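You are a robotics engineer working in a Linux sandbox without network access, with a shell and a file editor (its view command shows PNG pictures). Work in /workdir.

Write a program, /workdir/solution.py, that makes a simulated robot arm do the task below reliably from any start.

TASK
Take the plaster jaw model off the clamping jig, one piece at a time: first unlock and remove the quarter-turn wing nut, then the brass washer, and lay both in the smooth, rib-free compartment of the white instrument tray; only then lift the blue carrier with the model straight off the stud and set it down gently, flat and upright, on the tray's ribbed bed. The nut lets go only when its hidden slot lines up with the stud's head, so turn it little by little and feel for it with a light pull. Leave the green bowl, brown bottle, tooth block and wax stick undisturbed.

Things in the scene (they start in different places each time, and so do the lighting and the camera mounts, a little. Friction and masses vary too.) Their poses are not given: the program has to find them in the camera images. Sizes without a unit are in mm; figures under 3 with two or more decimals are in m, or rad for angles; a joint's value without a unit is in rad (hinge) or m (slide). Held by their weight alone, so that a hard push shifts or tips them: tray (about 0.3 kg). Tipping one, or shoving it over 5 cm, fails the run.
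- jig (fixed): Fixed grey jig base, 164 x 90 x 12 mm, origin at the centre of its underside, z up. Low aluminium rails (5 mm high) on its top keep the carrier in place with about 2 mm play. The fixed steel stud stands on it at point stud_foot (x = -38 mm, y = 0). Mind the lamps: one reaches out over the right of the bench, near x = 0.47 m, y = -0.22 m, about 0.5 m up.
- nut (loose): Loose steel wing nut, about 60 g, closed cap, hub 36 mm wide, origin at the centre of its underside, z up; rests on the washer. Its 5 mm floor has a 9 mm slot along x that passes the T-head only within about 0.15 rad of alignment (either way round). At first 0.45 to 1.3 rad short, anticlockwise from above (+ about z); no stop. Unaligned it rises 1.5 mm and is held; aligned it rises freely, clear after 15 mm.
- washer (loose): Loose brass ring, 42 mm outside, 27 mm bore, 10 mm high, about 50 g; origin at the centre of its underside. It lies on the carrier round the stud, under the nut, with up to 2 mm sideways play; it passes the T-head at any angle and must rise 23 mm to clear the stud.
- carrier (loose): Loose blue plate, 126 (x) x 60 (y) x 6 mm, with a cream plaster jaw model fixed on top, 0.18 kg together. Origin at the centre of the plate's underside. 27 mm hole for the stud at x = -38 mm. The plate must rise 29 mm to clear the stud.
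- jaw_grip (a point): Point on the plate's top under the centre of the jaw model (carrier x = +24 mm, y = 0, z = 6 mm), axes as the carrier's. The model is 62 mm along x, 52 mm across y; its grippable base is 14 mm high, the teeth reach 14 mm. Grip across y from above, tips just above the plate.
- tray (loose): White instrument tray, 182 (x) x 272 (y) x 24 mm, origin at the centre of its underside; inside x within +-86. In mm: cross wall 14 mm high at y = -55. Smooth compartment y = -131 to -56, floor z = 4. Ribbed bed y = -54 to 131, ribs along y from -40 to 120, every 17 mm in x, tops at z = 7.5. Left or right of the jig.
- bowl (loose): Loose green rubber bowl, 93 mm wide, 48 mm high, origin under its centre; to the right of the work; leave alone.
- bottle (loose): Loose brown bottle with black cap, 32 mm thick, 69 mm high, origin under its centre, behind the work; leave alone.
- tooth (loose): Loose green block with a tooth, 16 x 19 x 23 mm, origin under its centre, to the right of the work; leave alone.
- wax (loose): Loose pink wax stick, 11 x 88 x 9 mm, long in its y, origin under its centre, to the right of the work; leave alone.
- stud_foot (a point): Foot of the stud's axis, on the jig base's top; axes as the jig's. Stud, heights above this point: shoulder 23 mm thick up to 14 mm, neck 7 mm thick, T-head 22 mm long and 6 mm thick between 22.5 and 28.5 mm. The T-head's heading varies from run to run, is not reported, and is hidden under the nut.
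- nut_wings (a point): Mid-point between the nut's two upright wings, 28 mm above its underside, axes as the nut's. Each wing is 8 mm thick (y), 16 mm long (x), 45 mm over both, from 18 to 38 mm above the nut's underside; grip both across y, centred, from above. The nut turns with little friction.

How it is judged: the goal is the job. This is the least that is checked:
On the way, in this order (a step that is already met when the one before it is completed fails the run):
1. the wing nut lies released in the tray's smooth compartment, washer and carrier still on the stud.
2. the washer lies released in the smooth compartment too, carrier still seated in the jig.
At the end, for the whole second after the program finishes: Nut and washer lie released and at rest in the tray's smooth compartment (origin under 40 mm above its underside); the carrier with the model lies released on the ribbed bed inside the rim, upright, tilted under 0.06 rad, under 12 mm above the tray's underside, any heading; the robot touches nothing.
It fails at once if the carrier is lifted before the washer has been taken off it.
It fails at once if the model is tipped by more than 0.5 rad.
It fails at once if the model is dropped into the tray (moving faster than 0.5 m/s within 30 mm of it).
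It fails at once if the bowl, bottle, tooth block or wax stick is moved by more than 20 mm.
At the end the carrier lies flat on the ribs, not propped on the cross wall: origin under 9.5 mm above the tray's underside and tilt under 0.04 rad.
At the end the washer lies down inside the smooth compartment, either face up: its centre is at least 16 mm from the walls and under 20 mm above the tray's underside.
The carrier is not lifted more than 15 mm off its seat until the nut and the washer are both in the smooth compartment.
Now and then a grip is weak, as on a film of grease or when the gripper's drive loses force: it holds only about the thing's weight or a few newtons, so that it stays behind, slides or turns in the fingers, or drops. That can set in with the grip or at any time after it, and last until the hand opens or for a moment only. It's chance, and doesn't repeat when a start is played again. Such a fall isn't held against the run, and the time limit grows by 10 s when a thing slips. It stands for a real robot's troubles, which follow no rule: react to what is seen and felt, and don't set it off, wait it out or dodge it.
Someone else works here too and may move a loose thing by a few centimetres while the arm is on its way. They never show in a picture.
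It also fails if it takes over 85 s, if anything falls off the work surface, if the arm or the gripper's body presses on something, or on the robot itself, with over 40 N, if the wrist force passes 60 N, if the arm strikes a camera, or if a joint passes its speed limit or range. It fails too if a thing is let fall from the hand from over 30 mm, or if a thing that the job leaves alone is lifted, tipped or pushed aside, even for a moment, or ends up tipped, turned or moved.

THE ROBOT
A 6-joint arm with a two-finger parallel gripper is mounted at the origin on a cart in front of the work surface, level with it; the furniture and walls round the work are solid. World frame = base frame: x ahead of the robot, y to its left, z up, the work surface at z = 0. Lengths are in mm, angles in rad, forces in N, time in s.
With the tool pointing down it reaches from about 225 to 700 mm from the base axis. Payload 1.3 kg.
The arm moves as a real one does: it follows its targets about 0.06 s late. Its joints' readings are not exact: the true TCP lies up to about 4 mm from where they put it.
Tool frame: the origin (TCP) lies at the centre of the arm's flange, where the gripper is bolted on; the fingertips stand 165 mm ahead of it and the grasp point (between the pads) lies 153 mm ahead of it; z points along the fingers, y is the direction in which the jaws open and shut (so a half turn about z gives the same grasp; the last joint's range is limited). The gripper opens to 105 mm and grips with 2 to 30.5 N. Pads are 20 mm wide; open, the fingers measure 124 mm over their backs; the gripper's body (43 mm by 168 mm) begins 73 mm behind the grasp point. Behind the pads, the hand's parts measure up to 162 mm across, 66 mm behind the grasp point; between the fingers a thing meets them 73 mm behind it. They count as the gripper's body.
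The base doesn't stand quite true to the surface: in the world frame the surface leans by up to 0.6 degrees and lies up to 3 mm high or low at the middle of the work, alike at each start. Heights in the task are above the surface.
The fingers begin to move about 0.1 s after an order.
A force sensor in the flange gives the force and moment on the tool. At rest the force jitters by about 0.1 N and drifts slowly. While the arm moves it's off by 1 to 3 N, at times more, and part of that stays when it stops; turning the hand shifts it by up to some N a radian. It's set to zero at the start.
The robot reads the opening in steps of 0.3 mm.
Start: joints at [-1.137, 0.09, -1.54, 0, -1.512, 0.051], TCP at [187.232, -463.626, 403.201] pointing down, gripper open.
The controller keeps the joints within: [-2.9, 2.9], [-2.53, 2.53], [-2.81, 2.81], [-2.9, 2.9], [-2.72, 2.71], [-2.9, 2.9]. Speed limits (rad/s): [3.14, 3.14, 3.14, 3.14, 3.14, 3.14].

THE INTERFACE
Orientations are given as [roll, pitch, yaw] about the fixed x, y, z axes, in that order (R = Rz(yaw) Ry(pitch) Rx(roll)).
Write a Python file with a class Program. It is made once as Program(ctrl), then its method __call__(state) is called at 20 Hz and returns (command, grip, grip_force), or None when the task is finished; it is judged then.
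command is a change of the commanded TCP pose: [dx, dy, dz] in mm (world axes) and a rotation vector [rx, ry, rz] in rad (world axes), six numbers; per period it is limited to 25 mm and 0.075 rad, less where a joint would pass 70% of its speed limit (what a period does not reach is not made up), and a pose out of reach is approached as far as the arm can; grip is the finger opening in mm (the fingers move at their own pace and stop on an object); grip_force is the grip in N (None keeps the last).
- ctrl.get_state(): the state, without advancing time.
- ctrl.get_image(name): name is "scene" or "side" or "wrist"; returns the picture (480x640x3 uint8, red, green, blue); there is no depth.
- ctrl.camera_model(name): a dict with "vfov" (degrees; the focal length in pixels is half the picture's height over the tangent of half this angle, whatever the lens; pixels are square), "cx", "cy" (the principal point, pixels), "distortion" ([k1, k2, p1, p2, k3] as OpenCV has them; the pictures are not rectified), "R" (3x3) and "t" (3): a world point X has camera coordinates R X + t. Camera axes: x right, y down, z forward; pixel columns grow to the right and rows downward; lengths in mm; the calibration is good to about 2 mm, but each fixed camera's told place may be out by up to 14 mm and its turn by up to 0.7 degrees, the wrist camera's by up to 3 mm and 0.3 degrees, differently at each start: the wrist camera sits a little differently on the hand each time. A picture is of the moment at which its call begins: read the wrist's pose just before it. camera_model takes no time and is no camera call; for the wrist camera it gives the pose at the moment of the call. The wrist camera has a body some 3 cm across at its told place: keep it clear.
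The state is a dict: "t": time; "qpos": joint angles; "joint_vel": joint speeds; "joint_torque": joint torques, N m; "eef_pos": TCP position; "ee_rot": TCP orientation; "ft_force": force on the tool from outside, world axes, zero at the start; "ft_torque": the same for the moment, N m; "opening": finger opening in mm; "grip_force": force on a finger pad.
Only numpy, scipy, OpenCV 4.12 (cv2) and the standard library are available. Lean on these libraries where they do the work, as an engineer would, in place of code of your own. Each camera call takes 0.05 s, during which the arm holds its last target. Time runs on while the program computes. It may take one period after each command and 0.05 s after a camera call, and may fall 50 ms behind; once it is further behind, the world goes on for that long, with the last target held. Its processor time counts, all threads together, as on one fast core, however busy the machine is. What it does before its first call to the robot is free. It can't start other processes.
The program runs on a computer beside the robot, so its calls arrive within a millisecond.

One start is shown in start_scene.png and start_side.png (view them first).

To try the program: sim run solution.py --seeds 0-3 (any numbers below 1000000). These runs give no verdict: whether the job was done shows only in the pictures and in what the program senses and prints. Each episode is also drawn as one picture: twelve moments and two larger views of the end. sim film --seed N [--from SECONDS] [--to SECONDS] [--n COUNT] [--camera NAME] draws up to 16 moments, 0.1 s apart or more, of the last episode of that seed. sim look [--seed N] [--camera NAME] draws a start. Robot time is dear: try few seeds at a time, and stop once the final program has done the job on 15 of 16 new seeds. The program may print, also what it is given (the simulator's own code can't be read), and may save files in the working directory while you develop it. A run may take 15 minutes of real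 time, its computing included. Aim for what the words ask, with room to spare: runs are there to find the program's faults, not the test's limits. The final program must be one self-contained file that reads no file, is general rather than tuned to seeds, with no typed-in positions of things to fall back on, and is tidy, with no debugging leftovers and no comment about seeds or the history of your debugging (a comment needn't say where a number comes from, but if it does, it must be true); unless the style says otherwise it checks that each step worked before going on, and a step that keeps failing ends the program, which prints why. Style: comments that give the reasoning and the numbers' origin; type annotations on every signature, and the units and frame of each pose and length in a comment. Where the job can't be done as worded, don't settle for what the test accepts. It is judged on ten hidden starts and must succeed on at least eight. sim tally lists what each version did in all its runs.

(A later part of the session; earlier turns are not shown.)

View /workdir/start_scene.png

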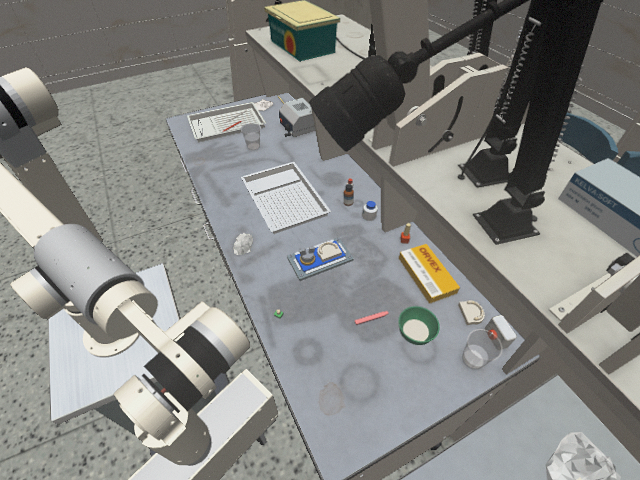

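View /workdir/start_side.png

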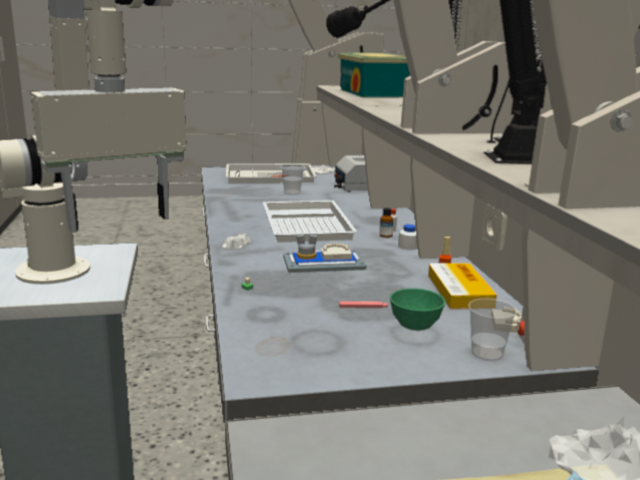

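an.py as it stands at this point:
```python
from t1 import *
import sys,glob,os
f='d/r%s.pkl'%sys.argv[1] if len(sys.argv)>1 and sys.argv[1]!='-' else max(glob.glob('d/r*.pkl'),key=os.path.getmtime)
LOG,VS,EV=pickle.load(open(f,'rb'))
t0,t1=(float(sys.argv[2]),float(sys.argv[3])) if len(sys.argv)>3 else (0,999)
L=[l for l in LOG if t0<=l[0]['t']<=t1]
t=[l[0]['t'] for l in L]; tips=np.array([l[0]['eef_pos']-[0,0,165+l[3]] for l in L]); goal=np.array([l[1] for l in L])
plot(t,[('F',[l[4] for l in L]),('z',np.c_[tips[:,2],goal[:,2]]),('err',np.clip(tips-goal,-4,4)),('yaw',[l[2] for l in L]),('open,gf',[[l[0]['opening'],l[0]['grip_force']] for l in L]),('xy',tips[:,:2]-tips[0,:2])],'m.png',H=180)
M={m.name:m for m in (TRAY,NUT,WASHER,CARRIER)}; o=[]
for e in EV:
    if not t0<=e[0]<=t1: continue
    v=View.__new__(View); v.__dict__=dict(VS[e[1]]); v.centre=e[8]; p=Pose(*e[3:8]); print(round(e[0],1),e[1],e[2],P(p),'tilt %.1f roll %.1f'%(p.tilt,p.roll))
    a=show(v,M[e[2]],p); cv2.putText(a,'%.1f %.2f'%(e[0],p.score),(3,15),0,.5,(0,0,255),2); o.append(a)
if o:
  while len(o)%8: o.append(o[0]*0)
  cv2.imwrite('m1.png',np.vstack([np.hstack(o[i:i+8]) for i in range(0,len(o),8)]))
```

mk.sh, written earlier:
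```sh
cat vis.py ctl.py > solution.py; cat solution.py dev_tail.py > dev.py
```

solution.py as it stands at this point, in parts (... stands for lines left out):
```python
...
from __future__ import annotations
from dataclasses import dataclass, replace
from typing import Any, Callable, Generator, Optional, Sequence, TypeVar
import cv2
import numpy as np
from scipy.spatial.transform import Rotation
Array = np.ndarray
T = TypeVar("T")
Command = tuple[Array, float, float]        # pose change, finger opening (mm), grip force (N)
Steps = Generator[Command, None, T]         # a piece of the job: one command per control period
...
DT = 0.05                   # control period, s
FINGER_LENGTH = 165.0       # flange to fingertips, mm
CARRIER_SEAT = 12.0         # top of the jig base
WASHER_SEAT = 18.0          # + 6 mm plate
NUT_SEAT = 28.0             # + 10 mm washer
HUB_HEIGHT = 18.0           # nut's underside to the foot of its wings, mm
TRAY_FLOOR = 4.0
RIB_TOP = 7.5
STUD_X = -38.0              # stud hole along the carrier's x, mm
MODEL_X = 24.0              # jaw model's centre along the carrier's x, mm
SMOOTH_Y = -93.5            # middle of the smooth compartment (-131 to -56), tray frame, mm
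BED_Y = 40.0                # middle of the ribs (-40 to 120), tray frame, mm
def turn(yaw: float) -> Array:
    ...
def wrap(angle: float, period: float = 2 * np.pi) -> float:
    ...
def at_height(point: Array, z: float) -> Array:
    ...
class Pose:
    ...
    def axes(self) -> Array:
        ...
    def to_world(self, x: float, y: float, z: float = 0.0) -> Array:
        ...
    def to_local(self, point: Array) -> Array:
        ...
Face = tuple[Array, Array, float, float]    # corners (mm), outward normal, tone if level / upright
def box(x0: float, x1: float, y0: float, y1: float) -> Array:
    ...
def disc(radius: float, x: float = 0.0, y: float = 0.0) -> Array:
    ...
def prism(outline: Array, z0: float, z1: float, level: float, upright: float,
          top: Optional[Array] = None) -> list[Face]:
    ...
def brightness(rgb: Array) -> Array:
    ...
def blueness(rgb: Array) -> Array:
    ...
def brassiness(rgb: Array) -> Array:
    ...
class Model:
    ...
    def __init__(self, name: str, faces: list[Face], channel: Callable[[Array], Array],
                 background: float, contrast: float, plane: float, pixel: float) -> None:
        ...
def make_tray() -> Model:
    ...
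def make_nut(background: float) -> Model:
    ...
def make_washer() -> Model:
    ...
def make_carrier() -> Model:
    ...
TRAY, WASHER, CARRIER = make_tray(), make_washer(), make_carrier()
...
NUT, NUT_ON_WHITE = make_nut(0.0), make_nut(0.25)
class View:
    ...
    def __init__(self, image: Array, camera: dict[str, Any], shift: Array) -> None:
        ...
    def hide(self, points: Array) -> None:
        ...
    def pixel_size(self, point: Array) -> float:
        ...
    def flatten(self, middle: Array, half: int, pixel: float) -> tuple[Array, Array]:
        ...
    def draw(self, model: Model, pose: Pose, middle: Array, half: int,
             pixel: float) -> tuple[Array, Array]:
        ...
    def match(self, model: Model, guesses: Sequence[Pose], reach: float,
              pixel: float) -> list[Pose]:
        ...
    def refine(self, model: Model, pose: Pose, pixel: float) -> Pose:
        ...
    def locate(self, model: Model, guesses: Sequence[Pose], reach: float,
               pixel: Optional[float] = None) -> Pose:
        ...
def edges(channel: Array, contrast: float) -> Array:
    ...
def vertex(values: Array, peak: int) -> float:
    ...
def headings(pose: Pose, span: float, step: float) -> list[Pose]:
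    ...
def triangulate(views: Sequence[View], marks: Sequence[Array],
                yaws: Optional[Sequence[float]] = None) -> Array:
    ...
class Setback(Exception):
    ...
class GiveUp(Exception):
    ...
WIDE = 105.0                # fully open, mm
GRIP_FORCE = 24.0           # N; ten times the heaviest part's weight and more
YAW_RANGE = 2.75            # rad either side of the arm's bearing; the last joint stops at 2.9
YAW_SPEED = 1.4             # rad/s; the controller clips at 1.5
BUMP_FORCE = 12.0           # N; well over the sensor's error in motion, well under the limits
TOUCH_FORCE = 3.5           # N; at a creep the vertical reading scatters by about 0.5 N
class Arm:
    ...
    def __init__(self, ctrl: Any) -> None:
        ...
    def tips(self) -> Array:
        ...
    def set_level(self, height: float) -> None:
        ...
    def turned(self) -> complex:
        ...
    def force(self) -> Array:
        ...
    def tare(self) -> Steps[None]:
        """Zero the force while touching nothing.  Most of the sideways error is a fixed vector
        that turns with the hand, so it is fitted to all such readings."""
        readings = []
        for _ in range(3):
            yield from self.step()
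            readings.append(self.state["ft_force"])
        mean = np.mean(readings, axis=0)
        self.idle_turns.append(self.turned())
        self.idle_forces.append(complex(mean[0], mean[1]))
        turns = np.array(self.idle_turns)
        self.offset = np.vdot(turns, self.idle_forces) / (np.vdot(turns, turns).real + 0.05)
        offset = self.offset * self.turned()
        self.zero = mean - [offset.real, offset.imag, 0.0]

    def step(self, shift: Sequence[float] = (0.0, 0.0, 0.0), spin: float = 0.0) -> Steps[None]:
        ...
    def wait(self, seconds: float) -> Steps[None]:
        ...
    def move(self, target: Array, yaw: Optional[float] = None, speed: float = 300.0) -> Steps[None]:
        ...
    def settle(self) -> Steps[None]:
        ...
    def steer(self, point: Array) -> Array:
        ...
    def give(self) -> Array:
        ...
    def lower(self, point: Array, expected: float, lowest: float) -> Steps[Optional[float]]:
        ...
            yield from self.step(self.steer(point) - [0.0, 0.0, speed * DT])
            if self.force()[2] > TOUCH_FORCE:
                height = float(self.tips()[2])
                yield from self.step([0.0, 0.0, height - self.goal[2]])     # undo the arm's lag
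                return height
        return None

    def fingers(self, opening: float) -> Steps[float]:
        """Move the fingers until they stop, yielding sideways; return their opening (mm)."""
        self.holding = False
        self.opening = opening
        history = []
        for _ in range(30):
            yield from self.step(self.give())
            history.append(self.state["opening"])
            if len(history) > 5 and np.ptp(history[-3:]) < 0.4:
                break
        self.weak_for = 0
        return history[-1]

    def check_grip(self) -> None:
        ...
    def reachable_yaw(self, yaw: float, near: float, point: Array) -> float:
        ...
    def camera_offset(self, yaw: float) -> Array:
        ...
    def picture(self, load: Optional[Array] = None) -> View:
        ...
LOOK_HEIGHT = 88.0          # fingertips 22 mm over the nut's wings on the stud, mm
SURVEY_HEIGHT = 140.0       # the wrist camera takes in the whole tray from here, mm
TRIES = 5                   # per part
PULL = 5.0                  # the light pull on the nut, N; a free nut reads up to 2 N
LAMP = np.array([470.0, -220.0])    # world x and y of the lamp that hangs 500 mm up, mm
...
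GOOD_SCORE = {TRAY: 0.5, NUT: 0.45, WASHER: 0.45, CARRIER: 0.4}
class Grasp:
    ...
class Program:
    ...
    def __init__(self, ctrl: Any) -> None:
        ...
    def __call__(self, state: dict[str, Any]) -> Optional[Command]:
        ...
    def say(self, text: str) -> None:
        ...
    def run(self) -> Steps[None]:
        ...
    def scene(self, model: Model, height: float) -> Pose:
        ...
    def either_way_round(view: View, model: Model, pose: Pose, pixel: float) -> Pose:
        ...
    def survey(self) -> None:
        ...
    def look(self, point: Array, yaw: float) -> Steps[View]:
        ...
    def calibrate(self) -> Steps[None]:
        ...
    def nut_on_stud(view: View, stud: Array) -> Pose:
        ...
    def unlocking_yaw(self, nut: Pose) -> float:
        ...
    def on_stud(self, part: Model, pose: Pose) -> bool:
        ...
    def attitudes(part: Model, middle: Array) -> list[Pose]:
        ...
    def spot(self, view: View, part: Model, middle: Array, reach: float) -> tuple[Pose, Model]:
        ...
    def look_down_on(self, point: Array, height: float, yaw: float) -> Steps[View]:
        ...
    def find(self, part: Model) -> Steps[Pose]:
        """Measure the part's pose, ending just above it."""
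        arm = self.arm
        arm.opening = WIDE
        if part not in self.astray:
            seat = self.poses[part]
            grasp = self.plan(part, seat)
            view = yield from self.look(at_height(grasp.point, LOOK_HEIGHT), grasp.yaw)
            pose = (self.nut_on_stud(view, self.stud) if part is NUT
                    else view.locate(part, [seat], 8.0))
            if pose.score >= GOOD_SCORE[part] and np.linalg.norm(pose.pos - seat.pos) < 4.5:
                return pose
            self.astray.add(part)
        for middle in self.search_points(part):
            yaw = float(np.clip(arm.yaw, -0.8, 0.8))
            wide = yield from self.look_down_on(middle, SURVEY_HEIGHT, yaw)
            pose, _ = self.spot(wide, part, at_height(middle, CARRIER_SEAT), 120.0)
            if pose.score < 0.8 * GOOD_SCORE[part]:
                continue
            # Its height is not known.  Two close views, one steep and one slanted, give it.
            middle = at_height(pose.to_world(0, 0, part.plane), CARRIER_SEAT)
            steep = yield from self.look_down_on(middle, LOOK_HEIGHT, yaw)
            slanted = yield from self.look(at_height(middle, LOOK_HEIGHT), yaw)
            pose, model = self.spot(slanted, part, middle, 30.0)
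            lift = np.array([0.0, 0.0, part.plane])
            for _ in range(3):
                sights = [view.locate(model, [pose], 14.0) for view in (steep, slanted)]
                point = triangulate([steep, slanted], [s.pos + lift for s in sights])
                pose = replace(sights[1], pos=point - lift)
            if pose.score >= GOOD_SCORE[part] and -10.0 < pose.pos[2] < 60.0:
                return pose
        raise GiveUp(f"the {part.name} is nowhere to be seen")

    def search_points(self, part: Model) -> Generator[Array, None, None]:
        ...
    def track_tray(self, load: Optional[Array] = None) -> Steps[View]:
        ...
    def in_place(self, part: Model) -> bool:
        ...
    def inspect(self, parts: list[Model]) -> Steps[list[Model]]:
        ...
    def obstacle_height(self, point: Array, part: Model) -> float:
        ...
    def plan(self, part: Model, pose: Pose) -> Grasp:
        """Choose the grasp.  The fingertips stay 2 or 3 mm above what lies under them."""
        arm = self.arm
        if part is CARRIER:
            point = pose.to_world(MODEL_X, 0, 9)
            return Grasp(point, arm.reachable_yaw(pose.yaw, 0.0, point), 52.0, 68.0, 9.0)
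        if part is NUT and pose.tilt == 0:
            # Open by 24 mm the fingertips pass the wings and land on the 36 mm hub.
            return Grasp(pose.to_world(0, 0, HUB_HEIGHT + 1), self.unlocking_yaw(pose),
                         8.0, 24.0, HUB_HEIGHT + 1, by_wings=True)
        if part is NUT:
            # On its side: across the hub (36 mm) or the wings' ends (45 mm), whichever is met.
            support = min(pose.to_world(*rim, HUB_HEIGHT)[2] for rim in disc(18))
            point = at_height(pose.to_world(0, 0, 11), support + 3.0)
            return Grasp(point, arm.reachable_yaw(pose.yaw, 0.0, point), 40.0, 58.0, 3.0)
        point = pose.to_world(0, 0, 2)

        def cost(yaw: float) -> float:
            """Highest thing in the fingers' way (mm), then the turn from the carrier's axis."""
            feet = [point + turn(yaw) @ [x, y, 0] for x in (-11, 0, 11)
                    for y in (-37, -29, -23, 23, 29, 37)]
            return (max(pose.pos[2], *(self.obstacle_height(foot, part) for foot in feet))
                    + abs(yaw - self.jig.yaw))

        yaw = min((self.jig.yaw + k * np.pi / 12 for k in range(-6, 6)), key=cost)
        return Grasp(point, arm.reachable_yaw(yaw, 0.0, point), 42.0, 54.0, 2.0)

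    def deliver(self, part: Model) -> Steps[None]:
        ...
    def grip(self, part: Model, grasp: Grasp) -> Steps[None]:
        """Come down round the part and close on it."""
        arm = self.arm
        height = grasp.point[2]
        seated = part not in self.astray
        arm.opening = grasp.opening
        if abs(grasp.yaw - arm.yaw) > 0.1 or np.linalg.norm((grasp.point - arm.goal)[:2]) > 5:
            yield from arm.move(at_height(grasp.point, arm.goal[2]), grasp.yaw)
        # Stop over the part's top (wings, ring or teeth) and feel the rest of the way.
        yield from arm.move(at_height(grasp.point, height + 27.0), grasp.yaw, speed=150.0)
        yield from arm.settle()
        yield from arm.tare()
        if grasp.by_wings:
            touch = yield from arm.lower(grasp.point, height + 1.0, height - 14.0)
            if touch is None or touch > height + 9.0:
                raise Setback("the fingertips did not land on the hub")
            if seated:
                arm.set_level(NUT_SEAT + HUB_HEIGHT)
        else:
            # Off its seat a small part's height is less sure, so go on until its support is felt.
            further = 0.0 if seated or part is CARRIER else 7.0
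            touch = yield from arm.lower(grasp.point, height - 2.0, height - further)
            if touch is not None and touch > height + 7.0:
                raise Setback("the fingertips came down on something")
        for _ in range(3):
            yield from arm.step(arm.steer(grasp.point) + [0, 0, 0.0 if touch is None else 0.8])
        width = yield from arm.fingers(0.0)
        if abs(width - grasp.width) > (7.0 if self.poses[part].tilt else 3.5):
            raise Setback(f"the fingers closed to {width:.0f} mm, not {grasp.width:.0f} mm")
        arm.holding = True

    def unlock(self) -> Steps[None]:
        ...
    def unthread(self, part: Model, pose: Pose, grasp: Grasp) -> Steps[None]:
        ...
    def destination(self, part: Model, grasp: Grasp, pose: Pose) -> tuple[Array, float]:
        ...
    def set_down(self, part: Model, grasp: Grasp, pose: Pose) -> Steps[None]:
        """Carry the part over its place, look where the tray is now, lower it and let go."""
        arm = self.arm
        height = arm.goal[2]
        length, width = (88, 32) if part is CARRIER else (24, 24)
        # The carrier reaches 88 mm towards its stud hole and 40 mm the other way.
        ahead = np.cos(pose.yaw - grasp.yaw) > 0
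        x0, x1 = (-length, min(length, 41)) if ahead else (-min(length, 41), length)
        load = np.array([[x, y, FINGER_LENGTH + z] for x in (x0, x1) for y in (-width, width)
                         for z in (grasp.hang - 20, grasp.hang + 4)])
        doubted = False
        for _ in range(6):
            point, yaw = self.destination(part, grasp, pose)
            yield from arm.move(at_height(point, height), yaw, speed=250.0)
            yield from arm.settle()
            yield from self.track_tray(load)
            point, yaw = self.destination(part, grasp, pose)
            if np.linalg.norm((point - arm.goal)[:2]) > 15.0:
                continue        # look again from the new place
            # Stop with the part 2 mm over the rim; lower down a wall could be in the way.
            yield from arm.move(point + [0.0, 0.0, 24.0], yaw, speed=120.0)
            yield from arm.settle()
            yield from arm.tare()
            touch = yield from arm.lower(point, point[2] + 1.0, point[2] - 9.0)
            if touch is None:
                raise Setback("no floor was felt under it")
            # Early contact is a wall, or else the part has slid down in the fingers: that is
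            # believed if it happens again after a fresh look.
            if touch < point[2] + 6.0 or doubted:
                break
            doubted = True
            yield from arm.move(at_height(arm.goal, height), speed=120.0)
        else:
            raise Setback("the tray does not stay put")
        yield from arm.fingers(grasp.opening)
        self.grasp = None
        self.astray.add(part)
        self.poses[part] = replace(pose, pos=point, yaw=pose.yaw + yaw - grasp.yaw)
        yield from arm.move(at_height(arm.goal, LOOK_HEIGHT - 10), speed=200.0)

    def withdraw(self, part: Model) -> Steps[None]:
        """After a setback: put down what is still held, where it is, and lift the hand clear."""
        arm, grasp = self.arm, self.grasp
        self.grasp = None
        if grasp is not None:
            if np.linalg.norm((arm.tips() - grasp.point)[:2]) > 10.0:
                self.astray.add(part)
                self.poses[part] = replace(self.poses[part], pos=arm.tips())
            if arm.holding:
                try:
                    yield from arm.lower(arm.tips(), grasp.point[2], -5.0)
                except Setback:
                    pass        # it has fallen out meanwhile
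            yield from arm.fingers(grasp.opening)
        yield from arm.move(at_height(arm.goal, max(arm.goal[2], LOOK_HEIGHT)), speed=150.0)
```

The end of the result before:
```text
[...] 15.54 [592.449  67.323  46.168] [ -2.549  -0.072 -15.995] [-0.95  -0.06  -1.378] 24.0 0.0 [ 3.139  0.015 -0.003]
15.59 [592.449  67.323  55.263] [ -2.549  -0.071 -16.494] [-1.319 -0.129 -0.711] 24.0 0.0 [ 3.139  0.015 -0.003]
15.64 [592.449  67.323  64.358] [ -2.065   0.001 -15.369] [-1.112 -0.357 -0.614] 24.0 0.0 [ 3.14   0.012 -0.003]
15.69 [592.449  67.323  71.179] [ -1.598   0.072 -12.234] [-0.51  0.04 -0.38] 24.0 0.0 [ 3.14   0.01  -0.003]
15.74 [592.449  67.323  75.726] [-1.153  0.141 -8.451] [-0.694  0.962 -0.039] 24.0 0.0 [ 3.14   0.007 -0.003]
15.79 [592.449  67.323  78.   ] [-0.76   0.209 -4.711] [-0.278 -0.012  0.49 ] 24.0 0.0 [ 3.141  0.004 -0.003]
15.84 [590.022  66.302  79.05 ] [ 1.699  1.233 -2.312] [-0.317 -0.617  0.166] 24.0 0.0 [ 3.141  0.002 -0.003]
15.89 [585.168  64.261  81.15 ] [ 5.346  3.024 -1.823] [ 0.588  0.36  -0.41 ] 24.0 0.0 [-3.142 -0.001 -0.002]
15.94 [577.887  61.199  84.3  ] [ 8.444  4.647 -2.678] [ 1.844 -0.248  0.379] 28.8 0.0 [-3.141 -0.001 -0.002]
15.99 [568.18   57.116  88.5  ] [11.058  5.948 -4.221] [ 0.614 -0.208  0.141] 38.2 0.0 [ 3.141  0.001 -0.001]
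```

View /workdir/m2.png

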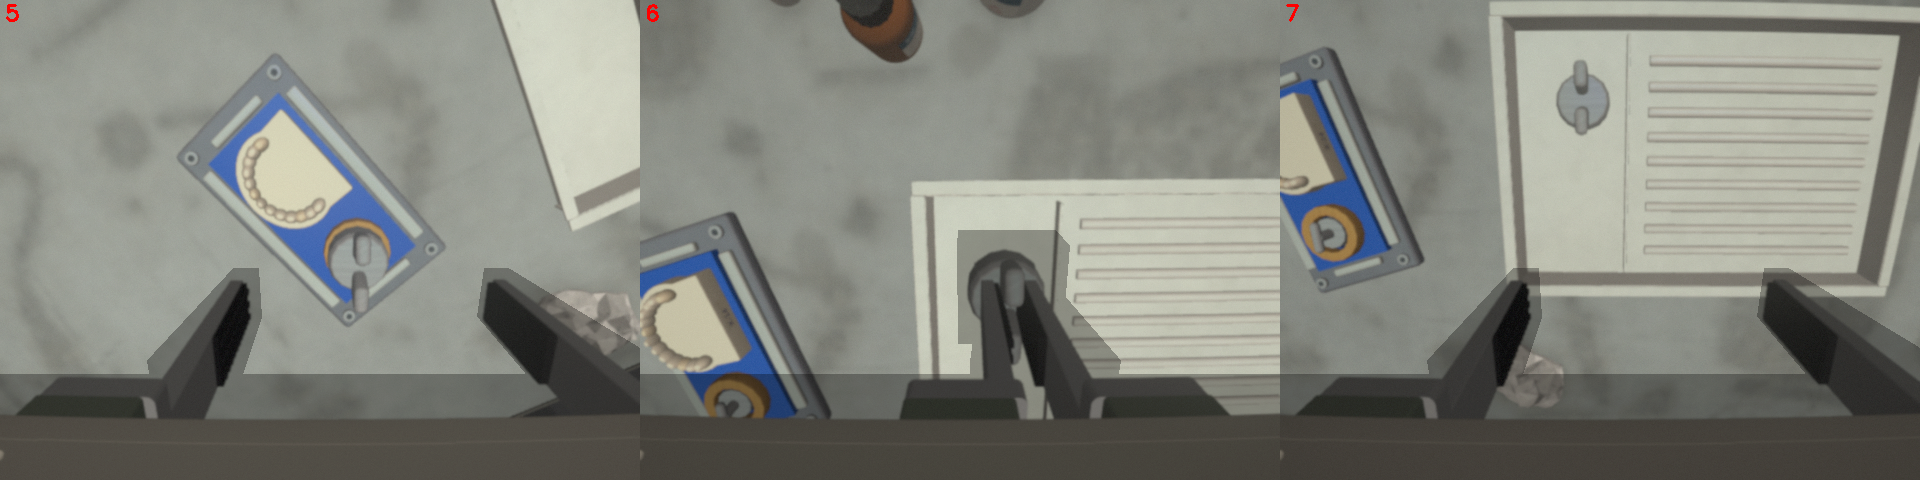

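```bash
cd /workdir; cat > ed.py <<'E'
class F:
    def __init__(s,n): s.n=n; s.s=open(n).read()
    def rep(s,a,b):
        assert s.s.count(a)==1,(s.s.count(a),a); s.s=s.s.replace(a,b)
    def between(s,a,b,new):
        i=s.s.index(a); j=s.s.index(b,i) if b else len(s.s); s.s=s.s[:i]+new+s.s[j:]
    def save(s): open(s.n,'w').write(s.s)
E
python3 - <<'E'
from ed import F
f=F('ctl.py')
f.rep('''    def fingers(self''','''    def back_off(self, point: Array, clearance: float) -> Steps[None]:
        """Rise `clearance` mm after a touch.  The joints stick when they reverse, so the target
        leads until the hand is seen to follow."""
        height = self.tips()[2] + clearance
        for _ in range(10):
            yield from self.step(self.steer(point) + [0.0, 0.0, 0.8])
            if self.tips()[2] > height - 1.5:
                break
        yield from self.step([0.0, 0.0, height - self.goal[2]])

    def fingers(self''')
f.rep('''        for _ in range(3):
            yield from arm.step(arm.steer(grasp.point) + [0, 0, 0.0 if touch is None else 0.8])
''','''        if touch is not None:
            yield from arm.back_off(grasp.point, 3.0 if grasp.by_wings else 2.0)
''')
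f.rep('''pose.to_world(0, 0, HUB_HEIGHT + 1), self.unlocking_yaw(pose),
                         8.0, 24.0, HUB_HEIGHT + 1,''','''pose.to_world(0, 0, HUB_HEIGHT + 3), self.unlocking_yaw(pose),
                         8.0, 24.0, HUB_HEIGHT + 3,''')
f.rep("height + 1.0, height - 14.0)","height - 1.0, height - 15.0)")
f.rep("touch > height + 9.0","touch > height + 7.0")
f.rep('''        yield from arm.fingers(grasp.opening)
        self.grasp = None
''','''        # Take the press off first, or the fingertips sink onto the part and drag it as they open.
        yield from arm.step([0.0, 0.0, 1.2])
        yield from arm.fingers(grasp.opening)
        self.grasp = None
''')
f.save()
E
sh mk.sh; sim run dev.py --seeds 2; python3 an.py
```

View /workdir/m.png

```text
seed 2: ran (45.18 s, 1.77 s of it while the program computed)
  peaks (forces smoothed over 0.04 s; joint_speed as a share of its limit): {'wrist_N': 6.18, 'joint_speed': 0.45}; upsets: ['tray was moved 19 mm at 14.2 s']
  printed:
    [ 13.4 s] the nut came up after a turn of 0.82 rad
    [ 43.5 s] done: nut, washer and carrier are in their places
    log 14527965 fix [ 2.8  0.7 -0.9] level 0.2 stud [502.1 -34.9]
    tray [569. 254.] 3.06 {'nut': ([-42.1, -93.4], 0.71), 'washer': ([40.2, -90.9], 0.76), 'carrier': ([-1.0, 40.9], 0.63)}
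seed 2 drawn, picture: /workdir/pics/film_6_2.png
1 run
0.0 0 carrier [535.632 -31.627  12.   ] yaw -0.231 s 0.66 tilt 0.0 roll 0.0
0.0 1 tray [549.486 277.289   0.   ] yaw 3.054 s 0.82 tilt 0.0 roll 0.0
3.1 2 carrier [536.656 -43.679  12.   ] yaw -0.229 s 0.60 tilt 0.0 roll 0.0
3.1 2 nut [499.595 -34.634  28.   ] yaw -1.369 s 0.49 tilt 0.0 roll 0.0
4.2 3 carrier [536.67  -45.593  12.   ] yaw -0.231 s 0.68 tilt 0.0 roll 0.0
5.9 4 carrier [538.032 -41.187  12.   ] yaw -0.232 s 0.73 tilt 0.0 roll 0.0
5.9 3 nut [501.977 -35.198  28.   ] yaw -1.410 s 0.61 tilt 0.0 roll 0.0
5.9 4 nut [502.257 -34.563  28.   ] yaw -1.362 s 0.75 tilt 0.0 roll 0.0
6.3 5 nut [502.263 -34.631  28.   ] yaw -1.359 s 0.75 tilt 0.0 roll 0.0
15.6 6 tray [570.847 253.958   0.   ] yaw 3.067 s 0.74 tilt 0.0 roll 0.0
16.2 7 tray [570.718 253.311   0.   ] yaw 3.066 s 0.73 tilt 0.0 roll 0.0
20.2 8 tray [569.436 253.753   0.   ] yaw 3.061 s 0.80 tilt 0.0 roll 0.0
20.2 8 nut [618.85  343.646   4.   ] yaw -0.090 s 0.70 tilt 0.0 roll 0.0
22.1 9 washer [502.341 -35.704  18.   ] yaw 0.000 s 0.77 tilt 0.0 roll 0.0
27.4 10 tray [569.031 253.013   0.   ] yaw 3.063 s 0.64 tilt 0.0 roll 0.0
32.4 11 tray [569.561 253.692   0.   ] yaw 3.058 s 0.80 tilt 0.0 roll 0.0
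32.4 11 nut [618.978 343.428   4.   ] yaw -0.088 s 0.69 tilt 0.0 roll 0.0
32.4 11 washer [536.765 348.001   4.   ] yaw 0.000 s 0.82 tilt 0.0 roll 0.0
34.4 12 carrier [539.207 -44.551  12.   ] yaw -0.233 s 0.82 tilt 0.0 roll 0.0
39.6 13 tray [568.952 252.087   0.   ] yaw 3.060 s 0.64 tilt 0.0 roll 0.0
43.5 14 tray [569.129 253.584   0.   ] yaw 3.061 s 0.73 tilt 0.0 roll 0.0
43.5 14 nut [618.669 343.307   4.   ] yaw -0.077 s 0.71 tilt 0.0 roll 0.0
43.5 14 washer [536.43  347.489   4.   ] yaw 0.000 s 0.76 tilt 0.0 roll 0.0
43.5 14 carrier [566.829 212.779   7.5  ] yaw -0.097 s 0.63 tilt 0.0 roll 0.0
```

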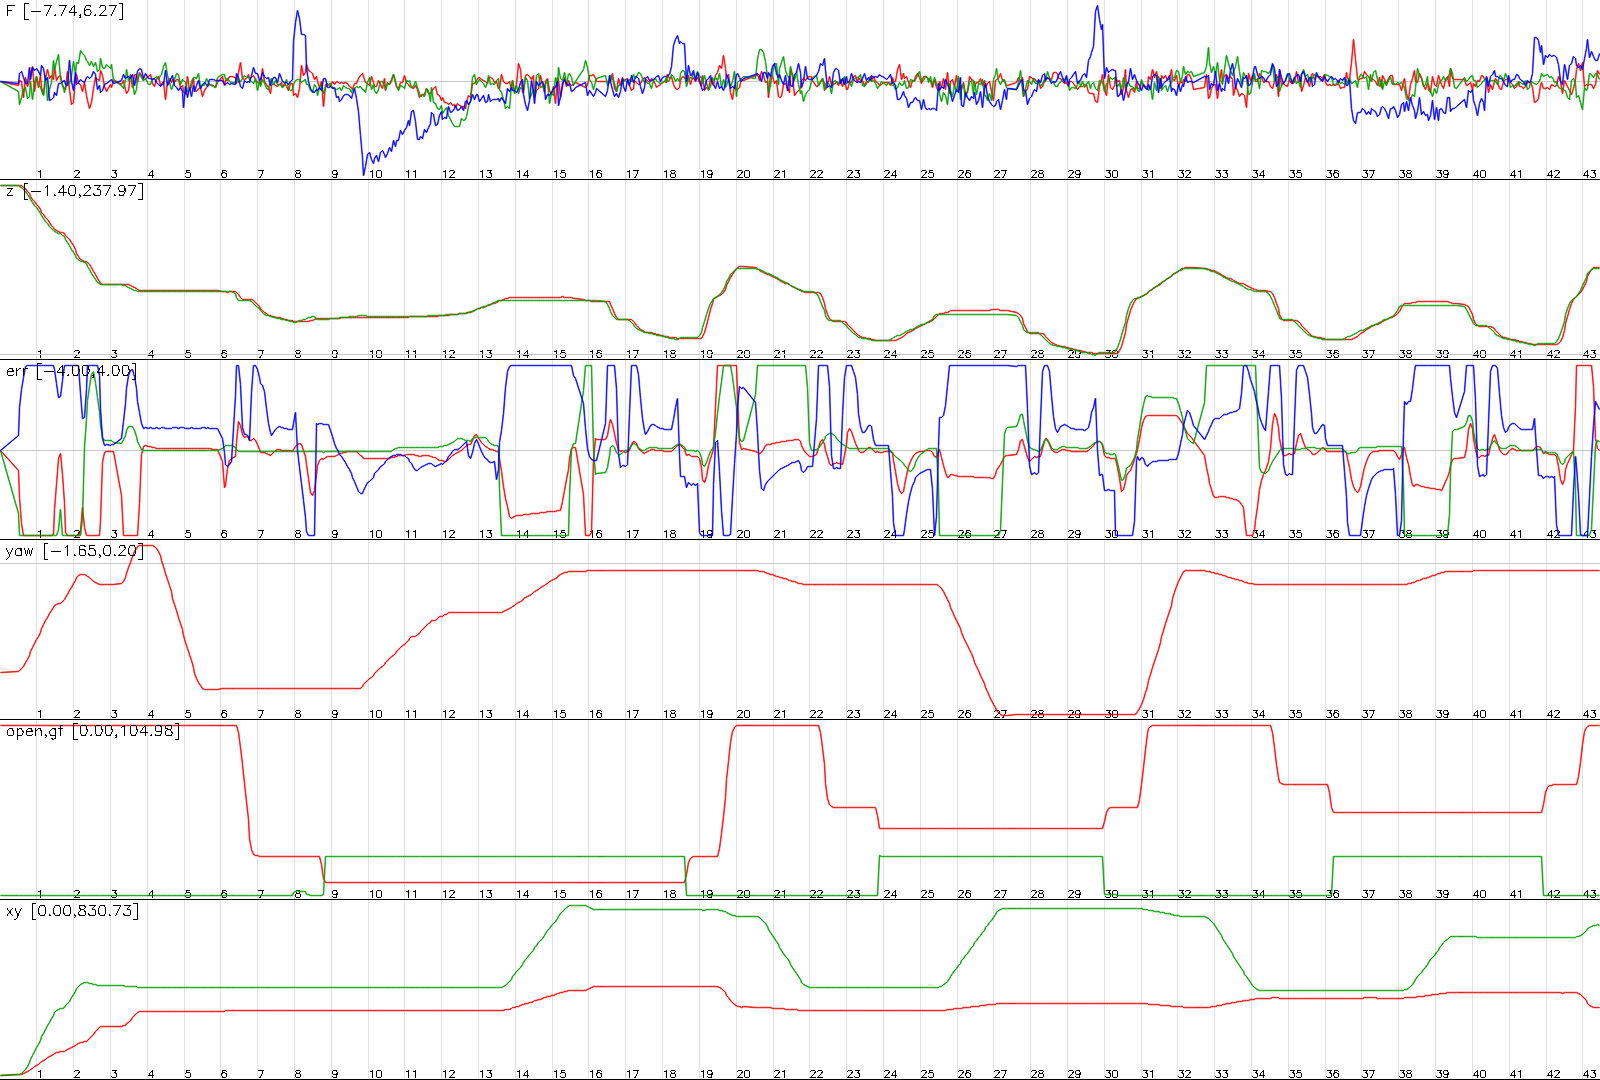

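```bash
cd /workdir; python3 - <<'E'
from ed import F
f=F('ctl.py')
f.rep('''            touch = yield from arm.lower(point, point[2] + 1.0, point[2] - 9.0)''','''            # The bench's lean and the joints' errors put the floor up to 7 mm high or low here.
            touch = yield from arm.lower(point, point[2] + 1.0, point[2] - 15.0)''')
f.rep("touch < point[2] + 6.0 or","touch < point[2] + 8.0 or")
f.save()
E
sh mk.sh; sim run dev.py --seeds 3-6
```

View /workdir/pics/film_6_2.png

```text
seed 3: ran (51.42 s, 1.92 s of it while the program computed)
  peaks (forces smoothed over 0.04 s; joint_speed as a share of its limit): {'wrist_N': 5.73, 'joint_speed': 0.46}; upsets: ['tray was moved 25 mm at 1.6 s']
  printed:
    [ 10.3 s] nut: the pads press with only 4 N
    [ 17.9 s] the nut came up after a turn of 0.32 rad
    [ 27.4 s] washer: the pads press with only 1 N
    [ 49.6 s] done: nut, washer and carrier are in their places
    log 14598037 fix [ 0.4 -0.2 -1.2] level -2.1 stud [493.9 251.9]
    tray [519. -25.] 3.09 {'nut': ([-41.8, -93.2], 0.75), 'washer': ([40.5, -94.0], 0.84), 'carrier': ([-0.1, 40.2], 0.78)}
seed 4: ran (48.06 s, 1.51 s of it while the program computed)
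  peaks (forces smoothed over 0.04 s; joint_speed as a share of its limit): {'wrist_N': 5.57, 'joint_speed': 0.45}
  printed:
    [  9.3 s] nut: the pads press with only 3 N
    [ 17.3 s] the nut came up after a turn of 0.64 rad
    [ 46.3 s] done: nut, washer and carrier are in their places
    log 14598055 fix [-0.3 -0.3 -0.7] level 0.1 stud [529.6 -28.8]
    tray [552. 253.] 3.09 {'nut': ([-41.3, -91.6], 0.7), 'washer': ([40.8, -89.8], 0.7), 'carrier': ([-0.7, 42.0], 0.57)}
seed 5: ran (41.13 s, 1.63 s of it while the program computed)
  peaks (forces smoothed over 0.04 s; joint_speed as a share of its limit): {'wrist_N': 5.12, 'joint_speed': 0.46}
  printed:
    [ 13.3 s] the nut came up after a turn of 0.50 rad
    [ 39.4 s] done: nut, washer and carrier are in their places
    log 14598097 fix [-2.   0.6 -0.1] level -2.2 stud [492.5 257.3]
    tray [561. -30.] 3.06 {'nut': ([-41.4, -92.8], 0.74), 'washer': ([40.5, -92.8], 0.79), 'carrier': ([0.4, 40.4], 0.81)}
seed 6: ran (43.88 s, 1.88 s of it while the program computed)
  peaks (forces smoothed over 0.04 s; joint_speed as a share of its limit): {'wrist_N': 5.03, 'joint_speed': 0.46}
  printed:
    [ 11.6 s] the nut came up after a turn of 0.44 rad
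    [ 42.1 s] done: nut, washer and carrier are in their places
    log 14598474 fix [1.5 1.2 0.2] level 0.2 stud [512.2 -39.8]
    tray [569. 260.] 3.12 {'nut': ([-43.5, -93.8], 0.76), 'washer': ([39.7, -92.4], 0.8), 'carrier': ([-1.9, 39.8], 0.83)}
seed 3 drawn, picture: /workdir/pics/film_10_3.png
seed 4 drawn, picture: /workdir/pics/film_10_4.png
seed 5 drawn, picture: /workdir/pics/film_10_5.png
seed 6 drawn, picture: /workdir/pics/film_10_6.png
4 run
```

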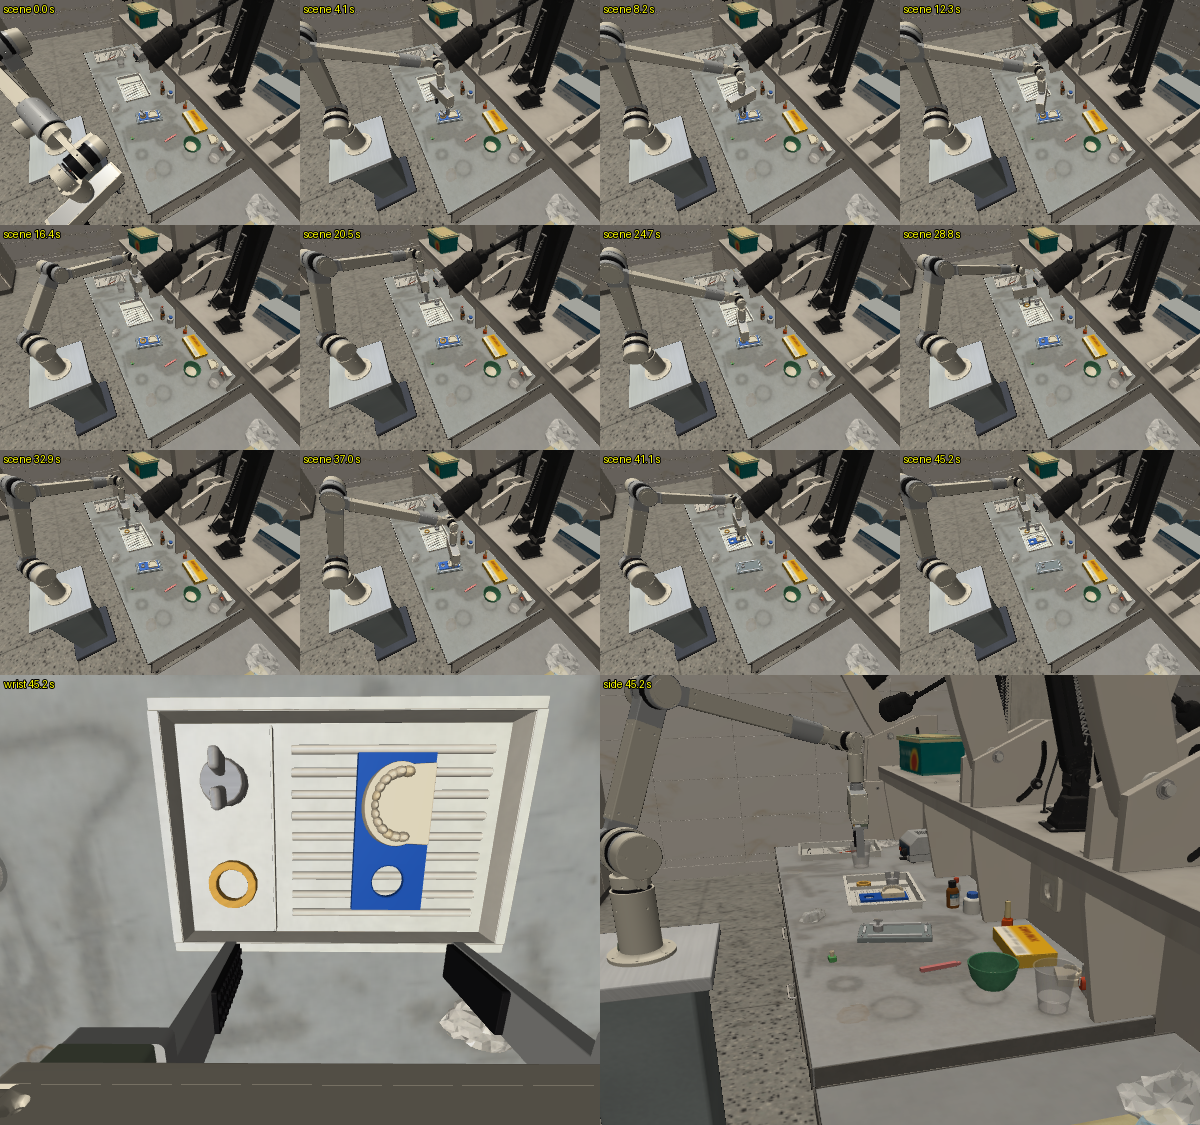

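```bash
cd /workdir; cat > drop_tail.py <<'E'

_D=Program
class Program(_D):
    def hook(s,out):
        if not hasattr(s,'done'): s.done=set(); s.n=0
        g=s.grasp
        if s.n>0:
            s.n-=1; return out[0],s.o,out[2]
        if g is not None and s.arm.holding:
            k={8.:0,42.:1,52.:2}.get(g.width)
            if k is not None and k not in s.done and DIST[k] and np.linalg.norm((s.arm.tips()-g.point)[:2])>DIST[k]:
                s.done.add(k); s.n=3; s.o=g.width+5; s.say('TEST drop %d at %s'%(k,s.arm.tips().round()))
        return out
E
drop(){ (cat dev.py; echo "DIST=$1"; cat drop_tail.py) > drop.py; sim run drop.py --seeds $2; }; declare -f drop > fn.sh; drop "(60,130,0)" 7-8
```

```text
seed 7: ran (26.61 s, 3.61 s of it while the program computed)
  peaks (forces smoothed over 0.04 s; joint_speed as a share of its limit): {'wrist_N': 5.49, 'joint_speed': 0.44}
  printed:
    [ 14.6 s] the nut came up after a turn of 1.06 rad
    [ 15.2 s] TEST drop 0 at [530. 215.  78.]
    [ 15.6 s] nut: it slipped out of the fingers
    [ 24.5 s] stopping: the nut is nowhere to be seen
    log 14687247 fix [ 0.6 -0.8 -0.2] level -2.3 stud [502.6 273.7]
    tray [551. -23.] -3.08 {'nut': ([-24.9, -146.5], 0.72), 'washer': ([31.5, -298.7], 0.0), 'carrier': ([-5.6, -290.9], 0.62)}
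seed 8: ran (71.86 s, 8.56 s of it while the program computed)
  peaks (forces smoothed over 0.04 s; joint_speed as a share of its limit): {'wrist_N': 5.39, 'joint_speed': 0.53}; upsets: ['tray was moved 16 mm at 14.3 s']
  printed:
    [ 13.5 s] the nut came up after a turn of 1.06 rad
    [ 14.1 s] TEST drop 0 at [527.  33.  79.]
    [ 14.5 s] nut: it slipped out of the fingers
    [ 30.5 s] the nut is not in its place
    [ 40.3 s] TEST drop 1 at [517. 109.  61.]
    [ 40.8 s] washer: it slipped out of the fingers
    [ 55.5 s] the nut is not in its place
    [ 69.8 s] stopping: the nut is nowhere to be seen
    log 14687391 fix [ 1.7 -0.6  0.2] level 0.1 stud [504.2 -30.1]
    tray [572. 265.] 3.08 {'nut': ([62.5, -130.6], 0.58), 'washer': ([41.0, -92.1], 0.78), 'carrier': ([14.1, 289.0], 0.66)}
seed 7 drawn, picture: /workdir/pics/film_12_7.png
seed 8 drawn, picture: /workdir/pics/film_12_8.png
2 run
```

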